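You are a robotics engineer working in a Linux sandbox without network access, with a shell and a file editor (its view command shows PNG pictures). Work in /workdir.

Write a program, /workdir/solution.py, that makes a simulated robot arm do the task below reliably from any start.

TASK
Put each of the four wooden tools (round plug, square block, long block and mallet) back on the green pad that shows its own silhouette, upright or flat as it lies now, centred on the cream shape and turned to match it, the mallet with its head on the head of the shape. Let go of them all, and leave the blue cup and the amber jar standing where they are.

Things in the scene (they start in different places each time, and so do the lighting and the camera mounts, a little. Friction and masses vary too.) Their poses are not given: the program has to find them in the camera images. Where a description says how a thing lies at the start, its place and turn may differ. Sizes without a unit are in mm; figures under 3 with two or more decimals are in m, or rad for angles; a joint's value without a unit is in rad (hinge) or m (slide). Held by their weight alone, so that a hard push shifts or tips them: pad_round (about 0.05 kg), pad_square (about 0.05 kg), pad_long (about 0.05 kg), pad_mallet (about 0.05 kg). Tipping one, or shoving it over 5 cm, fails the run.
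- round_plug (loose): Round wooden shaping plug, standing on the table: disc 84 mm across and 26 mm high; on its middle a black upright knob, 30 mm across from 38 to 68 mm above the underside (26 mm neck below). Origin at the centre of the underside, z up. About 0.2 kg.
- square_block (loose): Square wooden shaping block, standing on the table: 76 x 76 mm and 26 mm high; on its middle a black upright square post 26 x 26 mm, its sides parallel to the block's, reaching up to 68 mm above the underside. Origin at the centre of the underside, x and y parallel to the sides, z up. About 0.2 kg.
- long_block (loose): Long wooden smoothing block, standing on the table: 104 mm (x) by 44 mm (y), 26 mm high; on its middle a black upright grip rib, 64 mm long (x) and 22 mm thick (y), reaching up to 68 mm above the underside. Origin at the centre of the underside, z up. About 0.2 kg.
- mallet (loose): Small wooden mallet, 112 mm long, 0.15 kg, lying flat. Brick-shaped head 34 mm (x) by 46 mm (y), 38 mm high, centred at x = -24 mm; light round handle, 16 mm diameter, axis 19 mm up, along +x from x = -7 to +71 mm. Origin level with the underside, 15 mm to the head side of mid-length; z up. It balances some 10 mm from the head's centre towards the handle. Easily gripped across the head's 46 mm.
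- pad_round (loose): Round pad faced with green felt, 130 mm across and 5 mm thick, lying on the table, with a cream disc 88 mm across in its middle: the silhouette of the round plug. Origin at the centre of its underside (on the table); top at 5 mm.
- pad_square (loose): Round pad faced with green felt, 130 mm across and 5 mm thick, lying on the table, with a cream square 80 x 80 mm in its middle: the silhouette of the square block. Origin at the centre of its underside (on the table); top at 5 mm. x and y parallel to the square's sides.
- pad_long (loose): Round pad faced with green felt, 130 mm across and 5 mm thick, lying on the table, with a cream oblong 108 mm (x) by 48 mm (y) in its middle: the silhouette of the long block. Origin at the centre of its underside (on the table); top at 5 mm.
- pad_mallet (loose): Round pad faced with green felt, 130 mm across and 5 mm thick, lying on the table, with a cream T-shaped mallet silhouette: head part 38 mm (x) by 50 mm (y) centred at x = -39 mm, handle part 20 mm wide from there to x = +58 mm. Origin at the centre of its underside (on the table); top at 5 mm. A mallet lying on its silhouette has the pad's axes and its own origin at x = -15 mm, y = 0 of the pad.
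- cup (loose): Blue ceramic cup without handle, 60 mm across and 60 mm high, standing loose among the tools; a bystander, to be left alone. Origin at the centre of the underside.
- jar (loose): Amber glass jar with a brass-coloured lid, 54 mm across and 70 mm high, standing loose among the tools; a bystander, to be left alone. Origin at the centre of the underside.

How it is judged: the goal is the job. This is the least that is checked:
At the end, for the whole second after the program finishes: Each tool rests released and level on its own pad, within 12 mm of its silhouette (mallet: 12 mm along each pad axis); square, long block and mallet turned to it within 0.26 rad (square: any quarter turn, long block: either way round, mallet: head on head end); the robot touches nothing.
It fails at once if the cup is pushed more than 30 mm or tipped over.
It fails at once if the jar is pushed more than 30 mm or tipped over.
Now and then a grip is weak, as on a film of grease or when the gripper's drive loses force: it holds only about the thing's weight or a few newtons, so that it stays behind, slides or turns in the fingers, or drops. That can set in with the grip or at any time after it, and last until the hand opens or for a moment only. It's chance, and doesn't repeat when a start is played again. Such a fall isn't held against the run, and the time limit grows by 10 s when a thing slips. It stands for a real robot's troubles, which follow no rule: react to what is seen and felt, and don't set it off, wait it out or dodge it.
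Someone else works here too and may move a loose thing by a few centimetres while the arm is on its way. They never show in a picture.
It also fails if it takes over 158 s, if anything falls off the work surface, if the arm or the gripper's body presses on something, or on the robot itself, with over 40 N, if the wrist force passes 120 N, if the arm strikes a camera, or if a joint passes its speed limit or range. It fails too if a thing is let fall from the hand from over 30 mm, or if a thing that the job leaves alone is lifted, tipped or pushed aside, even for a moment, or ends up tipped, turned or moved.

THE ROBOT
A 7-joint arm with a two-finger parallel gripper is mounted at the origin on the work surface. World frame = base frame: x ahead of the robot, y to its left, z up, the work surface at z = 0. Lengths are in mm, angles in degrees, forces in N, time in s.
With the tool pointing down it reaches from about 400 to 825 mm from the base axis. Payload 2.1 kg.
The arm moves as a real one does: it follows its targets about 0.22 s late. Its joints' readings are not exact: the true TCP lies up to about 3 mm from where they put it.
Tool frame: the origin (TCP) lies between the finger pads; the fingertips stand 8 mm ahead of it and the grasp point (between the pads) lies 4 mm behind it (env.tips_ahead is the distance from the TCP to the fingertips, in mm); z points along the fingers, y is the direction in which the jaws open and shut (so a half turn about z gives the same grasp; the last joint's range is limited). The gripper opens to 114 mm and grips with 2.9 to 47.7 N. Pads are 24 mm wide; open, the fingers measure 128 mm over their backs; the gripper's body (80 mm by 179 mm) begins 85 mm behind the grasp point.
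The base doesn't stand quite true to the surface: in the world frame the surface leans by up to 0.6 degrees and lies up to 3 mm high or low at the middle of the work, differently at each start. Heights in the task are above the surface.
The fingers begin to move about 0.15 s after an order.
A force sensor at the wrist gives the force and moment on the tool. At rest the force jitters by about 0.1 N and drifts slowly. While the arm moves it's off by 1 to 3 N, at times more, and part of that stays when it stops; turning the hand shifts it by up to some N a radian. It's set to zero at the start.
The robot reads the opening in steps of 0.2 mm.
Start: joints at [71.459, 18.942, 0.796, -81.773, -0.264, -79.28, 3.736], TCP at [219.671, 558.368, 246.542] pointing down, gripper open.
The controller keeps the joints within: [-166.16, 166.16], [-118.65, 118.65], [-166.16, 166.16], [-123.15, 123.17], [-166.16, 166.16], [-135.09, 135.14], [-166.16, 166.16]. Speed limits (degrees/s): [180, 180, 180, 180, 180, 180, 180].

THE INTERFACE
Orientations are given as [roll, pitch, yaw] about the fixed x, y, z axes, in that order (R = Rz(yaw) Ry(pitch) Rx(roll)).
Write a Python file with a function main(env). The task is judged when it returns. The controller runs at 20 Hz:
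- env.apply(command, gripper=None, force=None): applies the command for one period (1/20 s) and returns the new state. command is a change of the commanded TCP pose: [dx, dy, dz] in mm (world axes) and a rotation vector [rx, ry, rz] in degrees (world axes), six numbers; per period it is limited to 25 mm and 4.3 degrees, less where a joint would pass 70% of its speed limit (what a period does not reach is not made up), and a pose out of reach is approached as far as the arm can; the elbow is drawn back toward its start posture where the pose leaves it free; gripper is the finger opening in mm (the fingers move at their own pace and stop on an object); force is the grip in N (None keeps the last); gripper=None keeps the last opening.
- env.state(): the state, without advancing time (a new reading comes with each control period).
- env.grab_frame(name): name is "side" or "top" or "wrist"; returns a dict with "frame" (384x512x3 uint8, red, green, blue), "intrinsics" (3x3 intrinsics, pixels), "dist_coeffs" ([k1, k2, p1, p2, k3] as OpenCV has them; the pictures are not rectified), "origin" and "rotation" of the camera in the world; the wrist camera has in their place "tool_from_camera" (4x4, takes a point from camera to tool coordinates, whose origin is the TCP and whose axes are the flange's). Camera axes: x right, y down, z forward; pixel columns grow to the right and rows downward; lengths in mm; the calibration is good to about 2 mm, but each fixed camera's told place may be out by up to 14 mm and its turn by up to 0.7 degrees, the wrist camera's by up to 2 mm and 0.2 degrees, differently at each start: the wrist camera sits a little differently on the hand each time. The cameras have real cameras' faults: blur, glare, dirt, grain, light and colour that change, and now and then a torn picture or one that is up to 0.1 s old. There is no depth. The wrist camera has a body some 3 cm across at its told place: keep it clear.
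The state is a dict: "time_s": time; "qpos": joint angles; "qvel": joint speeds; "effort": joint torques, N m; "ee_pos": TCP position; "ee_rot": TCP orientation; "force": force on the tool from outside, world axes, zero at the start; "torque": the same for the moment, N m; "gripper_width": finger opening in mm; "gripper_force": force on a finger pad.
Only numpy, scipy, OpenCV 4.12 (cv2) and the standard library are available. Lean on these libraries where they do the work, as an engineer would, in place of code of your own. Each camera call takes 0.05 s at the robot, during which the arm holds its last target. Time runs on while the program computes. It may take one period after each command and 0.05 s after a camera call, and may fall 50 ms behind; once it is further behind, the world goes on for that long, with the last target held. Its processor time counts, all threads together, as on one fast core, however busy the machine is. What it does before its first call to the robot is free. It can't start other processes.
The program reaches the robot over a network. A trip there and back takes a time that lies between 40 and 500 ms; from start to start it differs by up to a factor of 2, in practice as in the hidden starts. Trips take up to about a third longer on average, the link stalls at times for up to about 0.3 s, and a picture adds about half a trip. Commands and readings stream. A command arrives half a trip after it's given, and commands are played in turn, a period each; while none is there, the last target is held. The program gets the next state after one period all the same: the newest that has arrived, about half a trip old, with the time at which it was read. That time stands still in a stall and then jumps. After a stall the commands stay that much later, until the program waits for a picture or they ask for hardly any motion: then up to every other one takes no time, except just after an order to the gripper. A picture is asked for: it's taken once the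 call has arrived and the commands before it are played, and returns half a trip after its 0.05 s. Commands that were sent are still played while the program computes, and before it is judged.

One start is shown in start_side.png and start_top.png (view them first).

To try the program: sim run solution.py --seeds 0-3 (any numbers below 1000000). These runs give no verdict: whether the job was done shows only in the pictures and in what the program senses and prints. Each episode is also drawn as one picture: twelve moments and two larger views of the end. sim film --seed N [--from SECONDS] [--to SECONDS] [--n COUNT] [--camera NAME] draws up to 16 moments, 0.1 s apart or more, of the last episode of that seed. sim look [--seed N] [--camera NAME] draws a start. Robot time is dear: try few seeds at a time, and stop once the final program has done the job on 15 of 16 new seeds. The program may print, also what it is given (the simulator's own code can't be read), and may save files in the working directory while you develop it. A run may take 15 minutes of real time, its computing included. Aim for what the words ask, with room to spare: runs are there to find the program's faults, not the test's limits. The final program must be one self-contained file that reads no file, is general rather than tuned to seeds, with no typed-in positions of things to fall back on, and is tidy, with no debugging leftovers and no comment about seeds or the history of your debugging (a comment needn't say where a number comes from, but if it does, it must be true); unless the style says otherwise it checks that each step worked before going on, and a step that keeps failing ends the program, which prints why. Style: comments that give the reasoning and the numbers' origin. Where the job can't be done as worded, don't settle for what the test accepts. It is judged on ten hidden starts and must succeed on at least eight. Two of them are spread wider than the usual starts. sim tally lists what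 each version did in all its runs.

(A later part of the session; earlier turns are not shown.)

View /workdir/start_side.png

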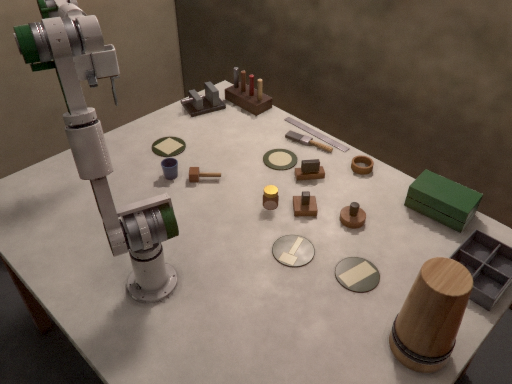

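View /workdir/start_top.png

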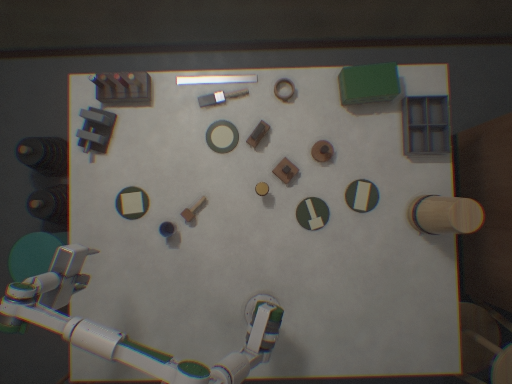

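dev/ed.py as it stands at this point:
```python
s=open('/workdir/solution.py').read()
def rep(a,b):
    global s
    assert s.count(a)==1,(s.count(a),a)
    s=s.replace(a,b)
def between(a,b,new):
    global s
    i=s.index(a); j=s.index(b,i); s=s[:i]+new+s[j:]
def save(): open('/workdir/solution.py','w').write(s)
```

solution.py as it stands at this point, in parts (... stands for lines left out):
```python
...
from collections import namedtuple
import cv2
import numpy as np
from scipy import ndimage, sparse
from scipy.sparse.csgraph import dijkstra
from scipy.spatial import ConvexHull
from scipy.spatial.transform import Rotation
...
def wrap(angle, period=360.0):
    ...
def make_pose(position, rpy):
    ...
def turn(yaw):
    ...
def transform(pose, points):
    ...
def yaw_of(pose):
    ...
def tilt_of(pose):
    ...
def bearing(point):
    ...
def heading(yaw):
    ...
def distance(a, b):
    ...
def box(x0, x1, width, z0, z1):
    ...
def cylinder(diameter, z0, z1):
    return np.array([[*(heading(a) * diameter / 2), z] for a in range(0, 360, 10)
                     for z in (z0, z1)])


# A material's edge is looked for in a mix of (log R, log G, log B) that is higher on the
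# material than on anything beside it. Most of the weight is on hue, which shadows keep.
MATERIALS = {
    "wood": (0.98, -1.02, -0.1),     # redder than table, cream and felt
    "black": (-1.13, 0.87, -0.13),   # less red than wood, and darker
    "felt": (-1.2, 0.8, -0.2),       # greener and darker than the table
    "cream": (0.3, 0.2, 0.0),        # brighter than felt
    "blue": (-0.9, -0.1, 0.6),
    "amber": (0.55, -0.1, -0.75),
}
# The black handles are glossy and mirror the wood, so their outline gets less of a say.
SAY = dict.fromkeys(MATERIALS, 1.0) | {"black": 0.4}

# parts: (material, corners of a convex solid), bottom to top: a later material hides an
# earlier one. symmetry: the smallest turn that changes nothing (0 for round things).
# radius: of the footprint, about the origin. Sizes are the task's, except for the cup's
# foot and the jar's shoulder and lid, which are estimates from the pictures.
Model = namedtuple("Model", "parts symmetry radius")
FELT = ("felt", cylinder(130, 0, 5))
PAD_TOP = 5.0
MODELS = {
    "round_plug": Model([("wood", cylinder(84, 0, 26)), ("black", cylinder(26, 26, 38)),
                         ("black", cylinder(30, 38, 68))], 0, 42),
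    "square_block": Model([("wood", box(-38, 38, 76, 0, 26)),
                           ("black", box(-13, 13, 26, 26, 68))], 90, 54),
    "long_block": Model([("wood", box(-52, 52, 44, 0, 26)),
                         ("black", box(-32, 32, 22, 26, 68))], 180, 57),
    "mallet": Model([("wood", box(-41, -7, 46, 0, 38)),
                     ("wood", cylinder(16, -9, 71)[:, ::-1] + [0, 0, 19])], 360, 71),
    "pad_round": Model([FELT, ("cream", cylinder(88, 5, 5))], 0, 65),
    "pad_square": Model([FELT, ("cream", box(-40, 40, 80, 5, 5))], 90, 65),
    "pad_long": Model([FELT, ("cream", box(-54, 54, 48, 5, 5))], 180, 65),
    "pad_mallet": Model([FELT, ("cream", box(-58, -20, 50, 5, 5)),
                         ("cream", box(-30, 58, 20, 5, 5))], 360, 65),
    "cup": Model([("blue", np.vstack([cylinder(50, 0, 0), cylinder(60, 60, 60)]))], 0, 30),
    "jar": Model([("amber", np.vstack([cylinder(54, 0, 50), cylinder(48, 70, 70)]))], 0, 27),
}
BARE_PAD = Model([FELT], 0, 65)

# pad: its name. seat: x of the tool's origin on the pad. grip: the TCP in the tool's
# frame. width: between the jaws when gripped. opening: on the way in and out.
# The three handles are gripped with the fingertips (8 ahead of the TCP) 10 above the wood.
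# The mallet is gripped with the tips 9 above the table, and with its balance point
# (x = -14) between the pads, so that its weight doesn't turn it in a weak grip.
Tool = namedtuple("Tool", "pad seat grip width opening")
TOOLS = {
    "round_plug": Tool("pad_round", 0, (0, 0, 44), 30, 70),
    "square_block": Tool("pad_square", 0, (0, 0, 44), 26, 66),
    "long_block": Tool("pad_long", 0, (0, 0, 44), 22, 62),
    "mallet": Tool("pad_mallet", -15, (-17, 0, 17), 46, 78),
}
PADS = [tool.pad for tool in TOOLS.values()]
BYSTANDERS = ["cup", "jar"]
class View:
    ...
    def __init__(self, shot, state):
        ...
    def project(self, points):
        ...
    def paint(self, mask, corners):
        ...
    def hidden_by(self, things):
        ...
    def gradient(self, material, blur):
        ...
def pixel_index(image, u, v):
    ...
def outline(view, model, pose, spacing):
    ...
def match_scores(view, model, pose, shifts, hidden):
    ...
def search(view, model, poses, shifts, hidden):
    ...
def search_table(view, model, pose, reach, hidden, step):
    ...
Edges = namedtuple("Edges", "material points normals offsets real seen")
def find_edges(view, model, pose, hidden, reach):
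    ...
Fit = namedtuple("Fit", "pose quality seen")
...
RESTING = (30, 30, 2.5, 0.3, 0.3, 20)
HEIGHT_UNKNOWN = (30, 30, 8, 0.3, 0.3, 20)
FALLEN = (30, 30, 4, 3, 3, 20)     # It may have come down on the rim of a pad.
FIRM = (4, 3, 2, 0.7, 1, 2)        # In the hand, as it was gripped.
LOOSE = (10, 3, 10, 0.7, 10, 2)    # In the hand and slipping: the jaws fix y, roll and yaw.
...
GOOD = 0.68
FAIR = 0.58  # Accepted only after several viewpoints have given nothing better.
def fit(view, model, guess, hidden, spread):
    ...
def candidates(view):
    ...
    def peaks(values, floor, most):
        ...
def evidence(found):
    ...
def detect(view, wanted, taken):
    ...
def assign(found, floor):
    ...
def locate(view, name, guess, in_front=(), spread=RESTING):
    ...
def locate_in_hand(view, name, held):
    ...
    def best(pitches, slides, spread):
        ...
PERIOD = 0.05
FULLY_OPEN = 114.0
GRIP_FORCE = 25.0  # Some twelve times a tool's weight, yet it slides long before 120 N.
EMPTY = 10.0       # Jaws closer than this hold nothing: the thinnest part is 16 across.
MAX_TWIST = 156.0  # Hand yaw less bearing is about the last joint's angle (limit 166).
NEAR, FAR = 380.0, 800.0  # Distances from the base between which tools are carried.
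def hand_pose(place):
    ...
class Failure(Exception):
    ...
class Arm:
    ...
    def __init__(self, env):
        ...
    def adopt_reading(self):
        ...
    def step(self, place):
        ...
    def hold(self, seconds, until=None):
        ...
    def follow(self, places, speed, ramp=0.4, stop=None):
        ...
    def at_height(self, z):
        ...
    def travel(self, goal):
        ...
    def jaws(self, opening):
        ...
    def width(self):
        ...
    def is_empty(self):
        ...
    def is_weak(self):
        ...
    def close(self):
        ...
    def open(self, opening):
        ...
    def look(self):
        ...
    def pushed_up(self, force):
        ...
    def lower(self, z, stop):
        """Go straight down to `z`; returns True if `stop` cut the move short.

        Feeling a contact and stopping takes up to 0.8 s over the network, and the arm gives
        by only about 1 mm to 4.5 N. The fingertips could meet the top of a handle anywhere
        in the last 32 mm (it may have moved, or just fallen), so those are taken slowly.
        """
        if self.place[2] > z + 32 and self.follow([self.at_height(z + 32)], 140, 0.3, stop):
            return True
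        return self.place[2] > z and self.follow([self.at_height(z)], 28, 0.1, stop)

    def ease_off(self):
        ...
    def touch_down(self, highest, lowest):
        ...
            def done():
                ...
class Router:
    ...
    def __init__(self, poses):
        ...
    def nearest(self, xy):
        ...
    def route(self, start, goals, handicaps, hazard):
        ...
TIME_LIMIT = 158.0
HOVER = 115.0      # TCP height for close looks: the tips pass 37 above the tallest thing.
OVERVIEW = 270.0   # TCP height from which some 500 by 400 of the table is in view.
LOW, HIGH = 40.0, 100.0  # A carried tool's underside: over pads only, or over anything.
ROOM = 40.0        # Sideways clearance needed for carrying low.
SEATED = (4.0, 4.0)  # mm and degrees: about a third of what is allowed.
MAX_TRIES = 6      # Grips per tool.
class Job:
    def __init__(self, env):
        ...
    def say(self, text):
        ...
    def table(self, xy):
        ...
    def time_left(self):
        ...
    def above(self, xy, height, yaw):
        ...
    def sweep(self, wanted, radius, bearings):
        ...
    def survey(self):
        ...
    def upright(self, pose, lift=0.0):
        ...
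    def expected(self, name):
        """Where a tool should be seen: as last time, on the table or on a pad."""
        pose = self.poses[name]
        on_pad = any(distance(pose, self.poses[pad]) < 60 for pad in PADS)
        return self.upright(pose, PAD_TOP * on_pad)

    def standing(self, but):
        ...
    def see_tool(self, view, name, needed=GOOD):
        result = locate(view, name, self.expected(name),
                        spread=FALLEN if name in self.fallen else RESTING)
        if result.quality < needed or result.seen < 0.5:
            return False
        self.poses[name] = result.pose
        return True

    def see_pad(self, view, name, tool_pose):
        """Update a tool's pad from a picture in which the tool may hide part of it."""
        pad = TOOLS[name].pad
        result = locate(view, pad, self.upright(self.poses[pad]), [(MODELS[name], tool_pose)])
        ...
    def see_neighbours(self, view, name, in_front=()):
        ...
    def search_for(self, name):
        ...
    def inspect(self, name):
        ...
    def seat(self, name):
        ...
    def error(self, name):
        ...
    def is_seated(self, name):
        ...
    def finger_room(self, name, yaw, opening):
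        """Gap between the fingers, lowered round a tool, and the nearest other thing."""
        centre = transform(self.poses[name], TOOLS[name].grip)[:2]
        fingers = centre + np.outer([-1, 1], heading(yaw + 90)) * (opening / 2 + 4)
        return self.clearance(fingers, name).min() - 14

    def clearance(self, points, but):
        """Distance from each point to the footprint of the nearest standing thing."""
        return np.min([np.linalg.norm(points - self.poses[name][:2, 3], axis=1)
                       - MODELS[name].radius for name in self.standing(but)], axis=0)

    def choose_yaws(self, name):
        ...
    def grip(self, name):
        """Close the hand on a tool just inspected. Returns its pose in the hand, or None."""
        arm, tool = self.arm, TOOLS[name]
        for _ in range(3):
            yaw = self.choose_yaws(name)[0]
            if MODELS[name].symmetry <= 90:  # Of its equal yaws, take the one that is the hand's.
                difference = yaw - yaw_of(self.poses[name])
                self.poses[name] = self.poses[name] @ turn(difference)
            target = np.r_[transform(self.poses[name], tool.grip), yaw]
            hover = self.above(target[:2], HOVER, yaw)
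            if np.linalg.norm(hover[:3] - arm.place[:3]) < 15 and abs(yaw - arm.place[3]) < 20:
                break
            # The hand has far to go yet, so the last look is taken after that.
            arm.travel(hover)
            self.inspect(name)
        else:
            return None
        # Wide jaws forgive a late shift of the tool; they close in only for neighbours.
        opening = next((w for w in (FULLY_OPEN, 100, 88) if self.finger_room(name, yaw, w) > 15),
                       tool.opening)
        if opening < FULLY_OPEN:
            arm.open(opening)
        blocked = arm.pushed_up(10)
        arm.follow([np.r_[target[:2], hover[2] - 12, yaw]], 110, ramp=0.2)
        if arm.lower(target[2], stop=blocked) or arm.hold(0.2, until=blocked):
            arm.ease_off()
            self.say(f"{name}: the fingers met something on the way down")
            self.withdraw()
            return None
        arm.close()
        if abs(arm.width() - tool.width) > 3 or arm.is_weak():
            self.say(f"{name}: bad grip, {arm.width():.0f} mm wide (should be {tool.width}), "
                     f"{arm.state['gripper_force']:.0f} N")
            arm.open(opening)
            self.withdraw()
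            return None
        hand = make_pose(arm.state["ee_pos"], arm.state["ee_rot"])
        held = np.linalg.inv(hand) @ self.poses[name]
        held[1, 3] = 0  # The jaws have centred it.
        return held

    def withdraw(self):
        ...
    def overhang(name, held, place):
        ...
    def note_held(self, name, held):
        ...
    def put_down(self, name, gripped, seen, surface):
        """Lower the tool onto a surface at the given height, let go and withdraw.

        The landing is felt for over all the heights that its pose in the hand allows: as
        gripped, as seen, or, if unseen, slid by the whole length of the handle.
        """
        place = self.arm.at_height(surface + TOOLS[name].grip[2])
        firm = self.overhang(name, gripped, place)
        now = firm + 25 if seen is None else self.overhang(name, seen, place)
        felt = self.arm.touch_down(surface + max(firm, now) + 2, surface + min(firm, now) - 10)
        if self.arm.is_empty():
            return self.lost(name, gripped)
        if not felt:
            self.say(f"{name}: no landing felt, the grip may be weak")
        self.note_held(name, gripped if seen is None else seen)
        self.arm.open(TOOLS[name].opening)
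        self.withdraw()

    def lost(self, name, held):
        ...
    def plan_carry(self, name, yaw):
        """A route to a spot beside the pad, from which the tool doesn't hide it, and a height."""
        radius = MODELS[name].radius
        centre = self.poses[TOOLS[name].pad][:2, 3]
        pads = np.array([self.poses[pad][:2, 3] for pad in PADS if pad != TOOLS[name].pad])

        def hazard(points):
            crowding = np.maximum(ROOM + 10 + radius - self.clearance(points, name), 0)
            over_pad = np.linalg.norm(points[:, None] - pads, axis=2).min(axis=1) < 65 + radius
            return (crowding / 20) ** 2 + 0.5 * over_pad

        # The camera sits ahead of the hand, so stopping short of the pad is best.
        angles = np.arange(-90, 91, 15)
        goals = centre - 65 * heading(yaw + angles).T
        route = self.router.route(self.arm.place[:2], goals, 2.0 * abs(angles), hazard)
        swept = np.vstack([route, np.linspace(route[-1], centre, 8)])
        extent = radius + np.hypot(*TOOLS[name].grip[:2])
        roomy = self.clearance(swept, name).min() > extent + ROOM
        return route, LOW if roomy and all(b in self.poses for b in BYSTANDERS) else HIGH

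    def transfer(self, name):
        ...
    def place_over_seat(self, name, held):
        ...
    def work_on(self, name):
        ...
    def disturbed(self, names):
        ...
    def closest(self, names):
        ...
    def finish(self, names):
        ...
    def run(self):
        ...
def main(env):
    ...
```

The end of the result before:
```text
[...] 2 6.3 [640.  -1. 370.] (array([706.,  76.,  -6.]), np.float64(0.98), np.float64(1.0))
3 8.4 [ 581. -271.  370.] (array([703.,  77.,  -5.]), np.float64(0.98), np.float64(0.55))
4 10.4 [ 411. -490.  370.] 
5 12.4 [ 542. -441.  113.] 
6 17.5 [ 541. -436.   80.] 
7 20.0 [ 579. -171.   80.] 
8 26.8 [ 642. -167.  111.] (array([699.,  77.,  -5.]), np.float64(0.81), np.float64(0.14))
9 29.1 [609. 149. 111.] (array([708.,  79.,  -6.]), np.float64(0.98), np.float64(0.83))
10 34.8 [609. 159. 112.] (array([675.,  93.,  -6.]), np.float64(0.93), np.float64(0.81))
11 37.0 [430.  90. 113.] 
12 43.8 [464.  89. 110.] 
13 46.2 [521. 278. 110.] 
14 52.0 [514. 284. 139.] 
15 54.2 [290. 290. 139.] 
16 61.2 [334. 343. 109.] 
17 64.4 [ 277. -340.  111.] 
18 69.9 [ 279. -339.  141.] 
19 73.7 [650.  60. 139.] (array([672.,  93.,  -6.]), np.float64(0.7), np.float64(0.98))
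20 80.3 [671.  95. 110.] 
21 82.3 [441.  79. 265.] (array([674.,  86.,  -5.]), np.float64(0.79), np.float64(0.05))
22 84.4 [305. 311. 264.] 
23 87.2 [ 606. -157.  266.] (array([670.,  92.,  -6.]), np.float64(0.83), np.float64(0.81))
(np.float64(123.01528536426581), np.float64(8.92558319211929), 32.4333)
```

```bash
cd /workdir; python3 -c "
import pickle,numpy as np
np.set_printoptions(suppress=True,precision=1)
L=pickle.load(open('dev/data/r_225785280.pkl','rb'))
for p,s in L['steps']:
    if 31.3<s['time_s']<33.3: print(round(s['time_s'],2),p,s['ee_pos'],s['ee_rot'],s['force'],round(s['gripper_width'],1),round(s['gripper_force'],1))
for k,n,(p,q,s),sp in L['fits']:
    if k in (9,10,11,12): print(k,n,p[:3,3],round(q,2))
"; sim film --seed 22 --from 31.5 --to 33.2 --n 8 --camera wrist
```

```text
31.32 [608.3 155.3  10.7  63.6] [609.4 159.4  22.5] [180.   -0.2  63.9] [ 0.1 -0.1  0.3] 113.6 0.0
31.38 [608.3 155.3   9.4  63.6] [609.4 159.3  20.9] [180.   -0.2  63.9] [0.2 0.2 0.2] 113.6 0.0
31.42 [608.3 155.3   8.5  63.6] [609.4 159.3  19.9] [180.   -0.2  63.9] [ 0.1 -0.2  0.1] 113.6 0.0
31.46 [608.3 155.3   8.1  63.6] [609.4 159.3  18.8] [180.   -0.2  63.9] [ 0.  -0.4  0.2] 113.6 0.0
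31.53 [608.3 155.3   8.1  63.6] [609.4 159.3  16.7] [180.   -0.2  63.9] [-0.  -0.1  0.6] 113.6 0.0
31.58 [608.3 155.3   8.1  63.6] [609.4 159.3  15.3] [180.   -0.2  63.9] [ 0.3 -0.4  0.3] 113.6 0.0
31.64 [608.3 155.3   8.1  63.6] [609.4 159.3  13.6] [180.   -0.2  63.9] [ 0.1 -0.2 -0. ] 113.6 0.0
31.69 [608.3 155.3   8.1  63.6] [609.4 159.3  12.3] [180.   -0.2  63.9] [-0.1 -0.2 -0. ] 113.6 0.0
31.78 [608.3 155.3   8.1  63.6] [609.3 159.3  10.2] [180.   -0.2  63.9] [-0.2 -0.5 -0.1] 113.6 0.0
31.83 [608.3 155.3   8.1  63.6] [609.3 159.3   9.4] [180.   -0.2  63.9] [ 0.1 -0.5  0.4] 113.6 0.4
31.86 [608.3 155.3   8.1  63.6] [609.3 159.3   9.4] [180.   -0.1  63.9] [-0.4 -0.6  2.4] 113.6 1.0
31.93 [608.3 155.3   8.1  63.6] [609.3 159.4   9.2] [179.9  -0.1  63.8] [-0.7 -0.7  3.4] 113.6 1.8
31.98 [608.3 155.3   8.1  63.6] [609.5 159.6   9.2] [179.9  -0.1  63.6] [-0.2 -1.1  4. ] 113.6 2.1
32.04 [608.3 155.3   8.1  63.6] [609.4 159.5   9.1] [179.9  -0.1  63.7] [-0.8 -0.5  5.5] 113.6 2.7
32.08 [608.3 155.3   8.1  63.6] [610.  159.1   9. ] [179.8  -0.1  63.8] [-0.4 -0.8  4.2] 112.1 2.1
32.12 [608.3 155.3   8.1  63.6] [611.4 157.9   8.8] [179.5  -0.1  64.2] [ 2.1 -0.9  3.9] 107.2 2.0
32.19 [608.3 155.3   8.1  63.6] [611.7 156.4   8.8] [179.5  -0.1  64.2] [ 1.5 -1.   5.2] 98.9 2.4
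32.23 [608.3 155.3   8.1  63.6] [611.7 155.7   8.8] [179.5  -0.1  64.1] [ 1.4 -1.4  5.3] 94.5 2.6
32.26 [608.3 155.3   8.1  63.6] [611.8 155.1   8.8] [179.5  -0.1  64. ] [ 1.3 -1.1  5.1] 90.2 2.6
32.33 [608.3 155.3   8.1  63.6] [611.8 154.1   8.9] [179.5  -0.   63.9] [ 1.4 -1.4  5.4] 80.0 2.7
32.38 [608.3 155.3   8.1  63.6] [611.9 153.7   8.9] [179.5  -0.   63.8] [ 1.7 -1.3  5.5] 73.3 2.7
32.43 [608.3 155.3   8.1  63.6] [611.9 153.5   8.9] [179.5  -0.   63.8] [ 1.4 -1.6  5.4] 66.6 2.8
32.49 [608.3 155.3   8.1  63.6] [611.9 153.6   9. ] [179.5  -0.   63.8] [ 1.4 -1.3  5.6] 58.6 2.8
32.52 [608.3 155.3   8.1  63.6] [611.7 153.6   9. ] [179.6  -0.   63.8] [ 0.5 -0.7  6.6] 54.1 3.3
32.58 [608.3 155.3   8.1  63.6] [611.7 153.7   9. ] [179.5  -0.   63.8] [ 1.1 -1.2  6.2] 46.3 3.3
32.62 [608.3 155.3   8.1  63.6] [611.8 153.7   9. ] [179.5  -0.   63.8] [ 1.3 -1.2  5.6] 45.9 27.3
32.67 [608.3 155.3   8.1  63.6] [611.8 153.7   9. ] [179.5  -0.   63.8] [ 1.4 -1.2  5.9] 45.9 27.3
32.73 [608.3 155.3   8.1  63.6] [611.8 153.7   9. ] [179.5  -0.   63.8] [ 1.2 -1.   5.9] 45.9 27.3
32.79 [608.3 155.3   8.1  63.6] [611.8 153.7   9. ] [179.5  -0.   63.8] [ 1.2 -1.2  6. ] 45.9 27.3
32.83 [608.3 155.3   8.9  63.6] [611.8 153.7   9. ] [179.5  -0.   63.8] [ 1.5 -0.9  5.9] 45.9 27.3
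32.88 [608.3 155.3  10.3  63.6] [611.8 153.7   9. ] [179.5  -0.   63.8] [ 1.2 -1.2  5.9] 45.9 27.3
32.93 [608.3 155.3  12.5  63.6] [611.8 153.7   9. ] [179.5  -0.   63.8] [ 1.2 -0.9  5.9] 45.9 27.3
32.98 [608.3 155.3  15.4  63.6] [611.8 153.7   9. ] [179.5  -0.   63.8] [ 1.3 -1.2  5.9] 45.9 27.3
33.02 [608.3 155.3  19.   63.6] [611.8 153.7   9. ] [179.5  -0.   63.8] [ 1.3 -1.2  5.9] 45.9 27.3
33.09 [608.3 155.3  23.3  63.6] [611.8 153.7   9. ] [179.5  -0.   63.8] [ 1.4 -1.2  5.6] 45.9 27.3
33.14 [608.3 155.3  28.4  63.6] [611.8 153.7   9. ] [179.5  -0.   63.8] [ 1.7 -1.1  4.1] 45.9 27.0
33.19 [608.3 155.3  34.1  63.6] [611.1 153.9   9.1] [179.6   0.   63.8] [ 1.6 -1.2  4. ] 45.9 27.0
33.23 [608.3 155.3  40.6  63.6] [610.2 154.3   9.2] [179.8   0.1  63.8] [ 0.9 -1.2  3.3] 45.9 26.9
33.27 [608.3 155.3  47.1  63.6] [609.3 155.    9.3] [179.9   0.1  63.8] [ 0.9 -1.3  2.2] 45.9 26.5
9 mallet [615.8 170.5  -8.9] 0.82
9 long_block [513.3 282.2 -10.1] 0.93
10 mallet [617.9 173.1  94.8] 0.86
11 mallet [446.7  87.4  95.7] 0.86
11 pad_mallet [495.2  85.6  -4. ] 0.98
12 mallet [480.7  86.4  -2.4] 0.85
12 pad_mallet [495.5  85.4  -3.9] 0.98
12 long_block [522.3 279.1  -5.1] 0.3
picture: /workdir/pics/part_1_22.png
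```

```bash
cd /workdir; python3 - <<'E'
import sys; sys.path.insert(0,'dev')
from ed import *
rep("(-17, 0, 17), 46, 78)","(-17, 0, 22), 46, 78)")
rep('''# The mallet is gripped with the tips 9 above the table, and with its balance point
# (x = -14) between the pads, so that its weight doesn't turn it in a weak grip.''','''# The mallet is gripped with the tips 14 above the table, well over any pad's rim, and with
# its balance point (x = -14, z = 19) between the fingers, so that its weight doesn't turn it.''')
rep('''        return self.place[2] > z and self.follow([self.at_height(z)], 28, 0.1, stop)
''','''        if self.place[2] <= z:
            return False
        long_way = self.place[2] > z + 25
        if self.follow([self.at_height(z)], 28, 0.1, stop):
            return True
        if long_way:
            # The readings have caught up with the last sideways move by now, so what is left
            # of it (joint friction leaves up to some 4 mm) can be made good.
            goal = self.place.copy()
            self.place[:2] = np.clip(self.state["ee_pos"][:2], goal[:2] - 6, goal[:2] + 6)
            return self.follow([goal], 40, 0.1, stop)
        return False
''')
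rep('''        return self.clearance(fingers, name).min() - 14

    def clearance(self, points, but):
        """Distance from each point to the footprint of the nearest standing thing."""
        return np.min([np.linalg.norm(points - self.poses[name][:2, 3], axis=1)
                       - MODELS[name].radius for name in self.standing(but)], axis=0)
''','''        # At the mallet the fingertips go low enough for the pads to count as well.
        others = self.standing(but=name) + (PADS if name == "mallet" else [])
        return self.clearance(fingers, others).min() - 14  # 14: a finger's half diagonal.

    def clearance(self, points, names):
        """Distance from each point to the nearest footprint of the named things."""
        return np.min([np.linalg.norm(points - self.poses[name][:2, 3], axis=1)
                       - MODELS[name].radius for name in names], axis=0)
''')
between('''        pads = np.array([self.poses[pad]''','''        # The camera sits ahead''','''        standing, pads = self.standing(but=name), set(PADS) - {TOOLS[name].pad}

        def hazard(points):
            crowding = np.maximum(ROOM + 10 + radius - self.clearance(points, standing), 0)
            return (crowding / 20) ** 2 + 0.5 * (self.clearance(points, pads) < radius)

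''')
rep("self.clearance(swept, name)","self.clearance(swept, standing)")
rep('''        self.poses[name] = result.pose
        return True

    def see_pad''','''        self.poses[name] = result.pose
        # Rounded edges make a tool look some 4 mm lower than it is, so its height is taken
        # from what it stands on.
        self.poses[name][2, 3] = self.expected(name)[2, 3]
        return True

    def see_pad''')
rep('''        on_pad = any(distance(pose, self.poses[pad]) < 60 for pad in PADS)''','''        on_pad = any(distance(pose, self.poses[pad]) < 70 for pad in PADS)''')
rep("blocked = arm.pushed_up(10)","blocked = arm.pushed_up(6)")
rep("surface + max(firm, now) + 2, surface + min(firm, now) - 10","surface + max(firm, now) + 4, surface + min(firm, now) - 8")
save()
E
grep -n "see_pad(view, name, pose)\|see_pad(view, name, self" solution.py; python3 dev/mk.py; sim run dev/run.py --seeds 22-25
```

```text
794:                self.see_pad(view, name, pose)
1040:                if not (self.see_tool(view, name) and self.see_pad(view, name, self.poses[name])
seed 22: ran (88.89 s, 2.21 s of it while the program computed)
  peaks (forces smoothed over 0.04 s; joint_speed as a share of its limit): {'wrist_N': 16.69, 'joint_speed': 0.47}
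  printed:
      10.3 s  found pad_square, pad_round, round_plug, jar, pad_long, mallet, square_block, pad_mallet, long_block, cup
      16.1 s    [carry round_plug h=40.0 twist 4->2 w=29.4]
                [touch True below top 7.9 of 19.1]
      25.8 s  round_plug lies 0.3 mm and 0.0 degrees from its silhouette
      32.4 s    [carry mallet h=100.0 twist 49->-15 w=45.9]
                [touch True below top 7.0 of 15.3]
      43.2 s  mallet lies 0.0 mm and 0.5 degrees from its silhouette
      49.4 s    [carry long_block h=100.0 twist -86->-43 w=21.9]
                [touch True below top 9.6 of 17.1]
      60.8 s  long_block lies 0.3 mm and 0.2 degrees from its silhouette
      67.8 s    [carry square_block h=100.0 twist -8->-4 w=25.9]
                [touch True below top 7.6 of 13.3]
      80.6 s  square_block lies 1.0 mm and 1.0 degrees from its silhouette
      87.5 s  all four tools are on their pads
    /workdir/dev/data/r_226139300.pkl
seed 23: ran (126.37 s, 3.3 s of it while the program computed)
  peaks (forces smoothed over 0.04 s; joint_speed as a share of its limit): {'wrist_N': 18.69, 'joint_speed': 0.44}; upsets: ['round_plug was moved 27 mm at 12.1 s']
  printed:
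      10.9 s  found pad_square, pad_long, pad_mallet, jar, round_plug, square_block, pad_round, long_block, cup, mallet
      13.3 s    [round_plug moved 29 view 5]
      18.5 s    [carry round_plug h=100.0 twist 2->4 w=29.4]
                [touch True below top 8.5 of 14.0]
      31.8 s  round_plug lies 1.5 mm and 0.0 degrees from its silhouette
      37.7 s    [carry mallet h=100.0 twist 49->52 w=45.9]
                [touch True below top 7.6 of 16.5]
      51.4 s  mallet lies 5.0 mm and 2.1 degrees from its silhouette
      57.6 s    [carry long_block h=100.0 twist -4->5 w=21.9]
                [touch True below top 9.3 of 16.3]
      68.8 s  long_block lies 0.6 mm and 0.0 degrees from its silhouette
      77.8 s    [carry square_block h=100.0 twist 68->-12 w=25.9]
                [touch True below top 8.7 of 16.1]
      90.5 s  square_block lies 0.9 mm and 0.1 degrees from its silhouette
      98.4 s  mallet: bad grip, 46 mm wide (should be 46), 4 N
     101.0 s  mallet lies 7.9 mm and 2.5 degrees from its silhouette
     106.5 s    [carry mallet h=100.0 twist 59->52 w=46.3]
                [touch True below top 7.2 of 12.6]
     117.7 s  mallet lies 2.2 mm and 0.9 degrees from its silhouette
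     124.8 s  all four tools are on their pads
    /workdir/dev/data/r_226242405.pkl
seed 24: ran (93.4 s, 2.23 s of it while the program computed)
  peaks (forces smoothed over 0.04 s; joint_speed as a share of its limit): {'wrist_N': 12.15, 'joint_speed': 0.31}; upsets: ['round_plug was moved 35 mm at 39.5 s']
  printed:
      10.5 s  found pad_round, cup, jar, pad_square, round_plug, pad_long, pad_mallet, long_block, square_block, mallet
      17.2 s    [carry long_block h=100.0 twist 64->11 w=21.9]
                [touch True below top 8.6 of 14.2]
      28.9 s  long_block lies 0.8 mm and 0.5 degrees from its silhouette
      34.9 s    [carry square_block h=100.0 twist -37->39 w=25.9]
                [touch True below top 6.9 of 12.4]
      47.5 s  square_block lies 0.6 mm and 0.1 degrees from its silhouette
      49.7 s    [round_plug moved 38 view 13]
      54.9 s    [carry round_plug h=100.0 twist -6->-4 w=29.4]
                [touch True below top 8.1 of 16.4]
      68.5 s  round_plug lies 2.2 mm and 0.0 degrees from its silhouette
      75.0 s    [carry mallet h=100.0 twist 23->29 w=45.9]
                [touch True below top 6.3 of 15.1]
      86.4 s  mallet lies 0.6 mm and 0.1 degrees from its silhouette
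      91.9 s  all four tools are on their pads
    /workdir/dev/data/r_226160882.pkl
seed 25: ran (98.43 s, 2.92 s of it while the program computed)
  peaks (forces smoothed over 0.04 s; joint_speed as a share of its limit): {'wrist_N': 23.02, 'joint_speed': 0.48}
  printed:
      11.3 s  found pad_round, pad_long, jar, pad_square, cup, square_block, mallet, pad_mallet, round_plug, long_block
      17.6 s    [carry long_block h=100.0 twist 45->-79 w=21.9]
                [touch True below top 9.3 of 17.2]
      31.2 s  long_block lies 1.1 mm and 0.7 degrees from its silhouette
      37.5 s    [carry round_plug h=100.0 twist 5->-6 w=29.4]
                [touch True below top 8.0 of 16.0]
      50.4 s  round_plug lies 3.3 mm and 0.0 degrees from its silhouette
      56.5 s    [carry square_block h=100.0 twist -1->-19 w=25.9]
                [touch True below top 8.3 of 16.3]
      68.1 s  square_block lies 0.7 mm and 1.0 degrees from its silhouette
      74.5 s    [carry mallet h=100.0 twist -105->48 w=45.9]
                [touch True below top 3.0 of 13.1]
      87.1 s  mallet lies 2.2 mm and 0.4 degrees from its silhouette
      97.0 s  round_plug lies 3.3 mm and 0.0 degrees from its silhouette
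      97.0 s  all four tools are on their pads
    /workdir/dev/data/r_226164390.pkl
seed 22 drawn, picture: /workdir/pics/film_17_22.png
seed 23 drawn, picture: /workdir/pics/film_17_23.png
seed 24 drawn, picture: /workdir/pics/film_17_24.png
seed 25 drawn, picture: /workdir/pics/film_17_25.png
4 run
```

```bash
cd /workdir; wc -l solution.py; python3 -c "
import pickle,numpy as np,sys
np.set_printoptions(suppress=True,precision=1,linewidth=200)
for fn,a,b in (('226242405',43,51.6),('226164390',42,50.6),('226160882',60,68.6)):
  L=pickle.load(open(f'dev/data/r_{fn}.pkl','rb')); print(fn)
  for p,s in L['steps'][::5]:
    if a+1.5<s['time_s']<b: print(round(s['time_s'],2),p,s['ee_pos'],s['ee_rot'],s['force'],round(s['gripper_width'],1),s['qpos'][[2,3]])
  for k,n,(p,q,s),sp in L['fits']:
    t=L['shots'][k][1]
    if a<t['time_s']<b: print(k,n,p[:3,3],round(q,2),t['ee_pos'],abs(t['qvel']).max())
"
```

```text
1071 solution.py
226242405
44.51 [ 302.9 -242.6  123.6   16.2] [ 309.8 -220.5  123.9] [-179.9    0.1   16.3] [-0.2 -1.4 -1. ] 45.9 [ -28.8 -118.1]
44.72 [ 292.1 -273.9  123.6   15.8] [ 308.3 -225.5  123.9] [-179.9    0.1   16.5] [-0.6 -0.9 -1.5] 45.9 [ -29.1 -117.9]
45.02 [ 288.  -285.7  123.6   15.7] [ 297.9 -255.9  123.9] [-180.     0.1   16.1] [ 0.5 -2.  -1.6] 45.9 [ -30.9 -116.3]
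45.27 [ 288.  -285.7  108.6   15.7] [ 289.4 -279.6  123.9] [180.    0.1  15.5] [-0.2 -1.5 -0.8] 45.9 [ -32. -115.]
45.47 [ 288.  -285.7   79.5   15.7] [ 287.3 -285.4  122. ] [-179.9    0.1   15.5] [-0.8 -1.2 -1. ] 45.9 [ -32.3 -114.7]
45.77 [ 288.  -285.7   71.5   15.7] [ 287.7 -287.8   97.7] [179.9  -0.   15.4] [-0.6 -0.7 -2.1] 45.9 [ -32.  -116.1]
46.02 [ 288.  -285.7   65.    15.7] [ 287.2 -286.9   78.6] [-180.     0.1   15.5] [-0.2 -1.3 -2. ] 45.9 [ -31.6 -117.4]
46.25 [ 288.  -285.7   58.    15.7] [ 287.2 -286.8   71.6] [-180.     0.1   15.5] [-0.4 -1.  -1.4] 45.9 [ -31.4 -117.8]
46.52 [ 288.  -285.7   51.    15.7] [ 287.1 -286.7   64.1] [-179.6    0.3   15.5] [-0.1 -1.  -1. ] 45.9 [ -31.  -117.9]
46.73 [ 288.  -285.7   44.    15.7] [ 287.  -286.6   58.4] [-179.2    0.5   15.5] [-0.  -1.6 -1.1] 45.9 [ -30.7 -117.9]
47.02 [ 287.2 -286.2   40.    15.7] [ 286.7 -286.4   49.8] [-178.6    0.9   15.5] [-0.5 -1.7 -1.1] 45.9 [ -30.3 -117.9]
47.27 [ 288.  -285.7   39.2   15.7] [ 286.3 -286.    42.8] [-178.1    1.1   15.5] [-0.1 -1.4 -1.5] 45.9 [ -29.9 -117.9]
47.5 [ 288.  -285.7   37.1   15.7] [ 286.6 -285.4   40. ] [-177.9    1.3   15.5] [-0.3 -1.  -1.4] 45.9 [ -29.7 -117.8]
47.77 [ 288.  -285.7   35.    15.7] [ 288.  -285.8   38.9] [-177.9    1.3   15.5] [-0.  -1.  -1.1] 45.9 [ -29.6 -117.7]
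48.02 [ 288.  -285.7   33.    15.7] [ 288.2 -285.9   37. ] [-177.8    1.3   15.5] [-0.3 -0.9 -1.1] 45.9 [ -29.4 -117.7]
48.23 [ 288.  -285.7   30.9   15.7] [ 288.3 -285.9   35.3] [-177.6    1.4   15.5] [ 0.1 -1.5 -1. ] 45.9 [ -29.3 -117.7]
48.52 [ 288.  -285.7   28.9   15.7] [ 288.3 -286.    33. ] [-177.5    1.5   15.5] [-0.3 -1.3 -1.2] 45.9 [ -29.2 -117.6]
48.77 [ 288.  -285.7   30.9   15.7] [ 288.3 -286.    32.4] [-177.2    1.6   15.6] [-0.4 -0.7  7.9] 45.9 [ -29.1 -117.4]
49.03 [ 288.  -285.7   32.5   15.7] [ 288.4 -286.3   32.3] [-177.1    1.8   15.9] [-2.3  2.4 18.6] 45.9 [ -29.1 -117.3]
49.27 [ 288.  -285.7   32.5   15.7] [ 289.9 -286.7   32. ] [-177.4    1.6   15.1] [-0.2 -0.8  0.2] 48.9 [ -29.  -117.3]
49.58 [ 288.  -285.7   35.5   15.7] [ 289.2 -286.5   32.3] [-177.5    1.5   15.6] [-0.2 -1.1 -0. ] 77.5 [ -29.1 -117.5]
49.81 [ 288.  -285.7   60.5   15.7] [ 288.6 -286.1   32.9] [-177.5    1.5   15.5] [-0.2 -1.4 -0. ] 78.0 [ -29.2 -117.6]
50.07 [ 288.  -285.7   99.5   15.7] [ 288.3 -285.9   44.2] [-178.2    1.1   15.5] [ 0.2 -1.7 -0.8] 78.0 [ -29.9 -117.7]
50.18 [ 288.  -285.7  116.3   15.7] [ 288.4 -285.9   56.5] [-179.     0.6   15.5] [-0.2 -1.6  0.5] 78.0 [ -30.6 -117.8]
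50.62 [ 288.  -285.7  116.6   15.7] [ 288.3 -285.7  104. ] [-180.     0.1   15.5] [-0.2 -1.2 -0.5] 78.0 [ -32.2 -115.8]
50.86 [ 288.  -285.7  116.6   15.7] [ 288.4 -286.   114.4] [-180.     0.1   15.5] [-0.4 -1.4 -0. ] 78.0 [ -32.4 -115. ]
12 mallet [ 330.4 -215.4   98.4] 0.8 [ 311.1 -219.1  123.6] 1.8020963583198615
12 pad_mallet [ 320.9 -277.2    4.4] 0.98 [ 311.1 -219.1  123.6] 1.8020963583198615
13 mallet [ 308.1 -284.     6.7] 0.87 [ 288.3 -286.   116.8] 0.022758047387421154
13 pad_mallet [ 323.2 -274.8    3.9] 0.98 [ 288.3 -286.   116.8] 0.022758047387421154
13 long_block [ 520.6 -170.7    3. ] 0.0 [ 288.3 -286.   116.8] 0.022758047387421154
226164390
43.53 [ 598.3 -189.1  141.7  -20.7] [ 610.1 -160.6  143.7] [-180.    -0.1  -20.7] [-0.1  0.  -1.8] 29.4 [-12.3 -83.2]
43.77 [ 587.3 -215.9  141.7  -20.7] [ 603.4 -175.7  143.6] [-180.    -0.1  -20.7] [ 0.1  0.5 -1.3] 29.4 [-11.6 -83.7]
44.03 [ 584.5 -222.6  140.7  -20.7] [ 592.7 -202.1  143.5] [-180.    -0.1  -20.8] [-0.3 -0.2 -1.7] 29.4 [-11.  -84.2]
44.28 [ 584.5 -222.6  120.7  -20.7] [ 584.4 -220.2  143.4] [-180.    -0.   -20.9] [-0.  -0.  -1.7] 29.4 [-10.3 -84.5]
44.54 [ 584.5 -222.6   92.6  -20.7] [ 584.4 -222.3  136.9] [-179.9   -0.3  -20.7] [-0.8  0.6 -1.2] 29.4 [ -9.3 -85.3]
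44.78 [ 584.5 -222.6   85.9  -20.7] [ 584.3 -222.4  110.9] [-179.9   -0.2  -20.7] [ 0.3 -0.2 -2.1] 29.4 [ -8.3 -87. ]
45.04 [ 584.5 -222.6   78.9  -20.7] [ 584.1 -222.8   92. ] [-180.    -0.1  -20.8] [-0.   0.3 -2. ] 29.4 [ -7.5 -88.2]
45.29 [ 584.5 -222.6   71.9  -20.7] [ 584.2 -223.    84.9] [-180.    -0.2  -20.8] [-0.1  0.2 -2. ] 29.4 [ -6.7 -88.7]
45.52 [ 584.5 -222.6   64.9  -20.7] [ 584.2 -223.    78.3] [-180.    -0.2  -20.8] [-0.1  0.2 -2.2] 29.4 [ -6.1 -89.2]
45.78 [ 584.5 -222.6   57.9  -20.7] [ 584.2 -222.9   71. ] [-180.    -0.2  -20.8] [ 0.2  0.1 -1.8] 29.4 [ -5.5 -89.7]
46.04 [ 584.4 -222.7   55.3  -20.7] [ 584.2 -222.9   63.7] [-180.    -0.1  -20.8] [-0.1  0.5 -1.7] 29.4 [ -4.9 -90.1]
46.27 [ 584.5 -222.6   54.1  -20.7] [ 584.1 -222.9   58.4] [-180.    -0.1  -20.8] [-0.1  0.4 -2. ] 29.4 [ -4.4 -90.5]
46.53 [ 584.5 -222.6   52.1  -20.7] [ 584.5 -222.6   56.9] [-180.    -0.2  -20.8] [-0.2  0.4 -1.8] 29.4 [ -4.  -90.6]
46.77 [ 584.5 -222.6   50.1  -20.7] [ 584.5 -222.6   55.4] [-180.    -0.2  -20.8] [-0.2  0.4 -2. ] 29.4 [ -3.6 -90.7]
47.02 [ 584.5 -222.6   48.1  -20.7] [ 584.5 -222.5   53.4] [-180.    -0.1  -20.8] [-0.1  0.  -2. ] 29.4 [ -3.3 -90.9]
47.29 [ 584.5 -222.6   46.1  -20.7] [ 584.5 -222.5   51.3] [-180.    -0.1  -20.8] [ 0.   0.3 -2.1] 29.4 [ -2.9 -91.1]
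47.54 [ 584.5 -222.6   44.1  -20.7] [ 584.5 -222.5   49.3] [-180.    -0.1  -20.8] [-0.3  0.  -1.8] 29.4 [ -2.6 -91.2]
47.79 [ 584.5 -222.6   42.1  -20.7] [ 584.8 -222.6   47.7] [-180.    -0.2  -21. ] [-0.1  0.2  0.2] 29.4 [ -2.3 -91.3]
48.04 [ 584.5 -222.6   45.3  -20.7] [ 585.3 -222.6   47.4] [180.   -0.3 -20.8] [-1.8  1.1  7.4] 29.4 [ -2.1 -91.4]
48.33 [ 584.5 -222.6   47.5  -20.7] [ 586.4 -223.2   47.2] [179.8  -0.4 -20.6] [-2.   2.1 10.5] 29.4 [ -1.9 -91.4]
48.58 [ 584.5 -222.6   47.5  -20.7] [ 585.8 -222.4   46.5] [-180.    -0.3  -20.7] [-0.2  0.3  0.9] 39.9 [ -1.6 -91.4]
48.83 [ 584.5 -222.6   48.5  -20.7] [ 584.1 -222.9   47.3] [-180.    -0.   -20.8] [-0.1  0.6  0.3] 68.3 [ -1.4 -91.4]
49.09 [ 584.5 -222.6   68.5  -20.7] [ 584.6 -222.6   48.9] [-180.    -0.1  -20.8] [-0.2  0.2  0.2] 70.0 [ -1.2 -91.4]
49.34 [ 584.5 -222.6  102.1  -20.7] [ 582.7 -221.9   54. ] [-180.     0.   -20.8] [-0.4  0.1 -0.1] 70.0 [ -1.1 -91.4]
49.58 [ 584.5 -222.6  114.1  -20.7] [ 583.5 -222.2   79.9] [-180.     0.   -20.8] [ 0.5  0.6 -0.4] 70.0 [ -1. -90.]
49.88 [ 584.5 -222.6  114.1  -20.7] [ 584.7 -222.6  109.5] [-180.    -0.2  -20.8] [0.4 0.4 0.2] 70.0 [ -0.8 -88.4]
50.51 [ 584.6 -220.7  115.6  -20.6] [ 584.5 -222.5  115.7] [-180.    -0.1  -20.8] [-0.1  0.4  0. ] 113.6 [ -0.5 -88. ]
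11 round_plug [ 610.8 -160.    94.8] 0.98 [ 610.5 -159.5  141.7] 3.7799406022411475
11 pad_round [ 584.9 -223.    -1.2] 0.99 [ 610.5 -159.5  141.7] 3.7799406022411475
12 round_plug [ 587.6 -224.     4.1] 0.94 [ 584.4 -222.5  115.6] 0.44714352537921903
12 pad_round [ 584.4 -223.1   -1.1] 0.99 [ 584.4 -222.5  115.6] 0.44714352537921903
12 cup [ 476.8 -164.1   -3.6] 0.94 [ 584.4 -222.5  115.6] 0.44714352537921903
226160882
61.75 [ 472.  -418.2  139.3  -45. ] [ 470.6 -410.   139.2] [-180.    -0.   -45.2] [ 0.7  0.7 -2. ] 29.4 [-15.8 -83.9]
62.0 [ 469.8 -448.5  139.3  -45. ] [ 467.1 -413.4  139.3] [-179.9    0.5  -45.3] [ 0.6  1.3 -1.7] 29.4 [-14.9 -83.7]
62.25 [ 468.1 -471.6  139.3  -45. ] [ 467.8 -439.6  139.9] [-180.    -0.   -45.3] [ 0.6  1.2 -1.7] 29.4 [-13.3 -81.2]
62.48 [ 467.8 -474.8  136.3  -45. ] [ 465.4 -465.1  139. ] [180.   -0.  -45.4] [ 0.6  0.1 -2.1] 29.4 [-11.8 -78.7]
62.74 [ 467.8 -474.8  111.3  -45. ] [ 464.7 -474.6  138.3] [-180.     0.1  -45.3] [ 0.9  0.4 -1.7] 29.4 [-10.6 -77.8]
63.0 [ 467.8 -474.8   87.2  -45. ] [ 468.9 -475.4  125.3] [-180.    -0.3  -45. ] [ 0.9  0.8 -1.5] 29.4 [ -9.3 -78.6]
63.24 [ 467.8 -474.8   81.7  -45. ] [ 465.5 -474.7   97.9] [-180.     0.2  -45.2] [ 1.1  0.9 -2.2] 29.4 [ -8.3 -80.5]
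63.5 [ 467.8 -474.8   74.7  -45. ] [ 465.6 -475.9   84.9] [180.   -0.  -45.2] [ 0.7  0.8 -2.1] 29.4 [ -7.3 -81.4]
63.74 [ 467.8 -474.8   67.7  -45. ] [ 465.4 -475.7   78.2] [-180.     0.   -45.2] [ 0.6  0.9 -2.1] 29.4 [ -6.5 -82. ]
64.0 [ 467.8 -474.8   60.7  -45. ] [ 465.3 -475.5   70.8] [-180.     0.1  -45.2] [ 0.9  1.1 -1.7] 29.4 [ -5.7 -82.5]
64.24 [ 467.8 -474.8   53.8  -45. ] [ 465.2 -475.4   64. ] [-180.     0.1  -45.2] [ 1.1  0.6 -1.4] 29.4 [ -5. -83.]
64.5 [ 467.6 -474.8   52.5  -45. ] [ 465.2 -475.4   56.8] [-180.     0.1  -45.2] [ 1.   0.7 -1.7] 29.4 [ -4.3 -83.4]
64.73 [ 467.8 -474.8   51.3  -45. ] [ 465.8 -475.3   52.8] [180.    0.1 -45.2] [ 0.4  0.3 -1.8] 29.4 [ -3.8 -83.6]
65.0 [ 467.8 -474.8   49.2  -45. ] [ 467.8 -474.8   51.8] [-180.     0.1  -45.2] [ 0.8  0.6 -1.9] 29.4 [ -3.2 -83.6]
65.25 [ 467.8 -474.8   47.2  -45. ] [ 467.8 -474.8   49.9] [-180.     0.1  -45.2] [ 0.7  0.4 -2.1] 29.4 [ -2.7 -83.8]
65.48 [ 467.8 -474.8   45.1  -45. ] [ 467.8 -474.8   48. ] [-180.     0.1  -45.2] [ 0.7  0.5 -1.7] 29.4 [ -2.3 -84. ]
65.74 [ 467.8 -474.8   43.1  -45. ] [ 467.8 -474.7   45.9] [-180.     0.1  -45.2] [ 0.7  0.4 -1.7] 29.4 [ -1.9 -84.1]
65.99 [ 467.8 -474.8   41.   -45. ] [ 468.1 -475.1   44.8] [180.    0.  -45.3] [0.9 0.5 1.4] 29.4 [ -1.6 -84.2]
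66.23 [ 467.8 -474.8   44.6  -45. ] [ 468.2 -475.5   44.4] [180.    0.  -45.2] [ 1.1 -0.   7.1] 29.6 [ -1.3 -84.3]
66.53 [ 467.8 -474.8   44.6  -45. ] [ 468.2 -475.6   44.3] [180.    0.1 -45.2] [ 0.8  0.3 10.3] 29.6 [ -1.  -84.3]
66.79 [ 467.8 -474.8   44.6  -45. ] [ 466.5 -473.6   42. ] [180.    0.4 -45.2] [ 0.4  0.8 -0.2] 54.1 [ -0.7 -84.5]
67.05 [ 467.8 -474.8   50.6  -45. ] [ 467.9 -474.8   42.3] [180.    0.1 -45.2] [0.8 0.6 0.1] 69.8 [ -0.5 -84.5]
67.29 [ 467.8 -474.8   79.8  -45. ] [ 467.5 -474.4   45.1] [-180.     0.2  -45.2] [ 0.2  0.1 -0.3] 70.0 [ -0.2 -84.5]
67.53 [ 467.8 -474.8  105.8  -45. ] [ 466.3 -473.4   60.7] [180.    0.3 -45.2] [ 0.6  0.9 -1.7] 70.0 [ -0.1 -83.9]
67.85 [ 467.8 -474.8  109.5  -45. ] [ 468.  -475.    98.6] [-180.     0.   -45.2] [ 0.5  0.9 -0.1] 70.0 [  0.2 -81.9]
68.08 [ 467.8 -474.8  109.5  -45. ] [ 467.8 -474.7  107.4] [-180.     0.1  -45.2] [ 0.6  0.6 -0.2] 73.6 [  0.4 -81.4]
16 round_plug [ 473.2 -410.1   91.8] 0.77 [ 472.7 -409.4  139.3] 4.5348037254384375
16 pad_round [ 468.3 -475.4   -4.1] 0.99 [ 472.7 -409.4  139.3] 4.5348037254384375
17 round_plug [ 468.7 -476.2   -0.6] 0.92 [ 467.8 -474.7  108.9] 0.4858053390102898
17 pad_round [ 467.4 -474.5   -5.2] 0.98 [ 467.8 -474.7  108.9] 0.4858053390102898
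```

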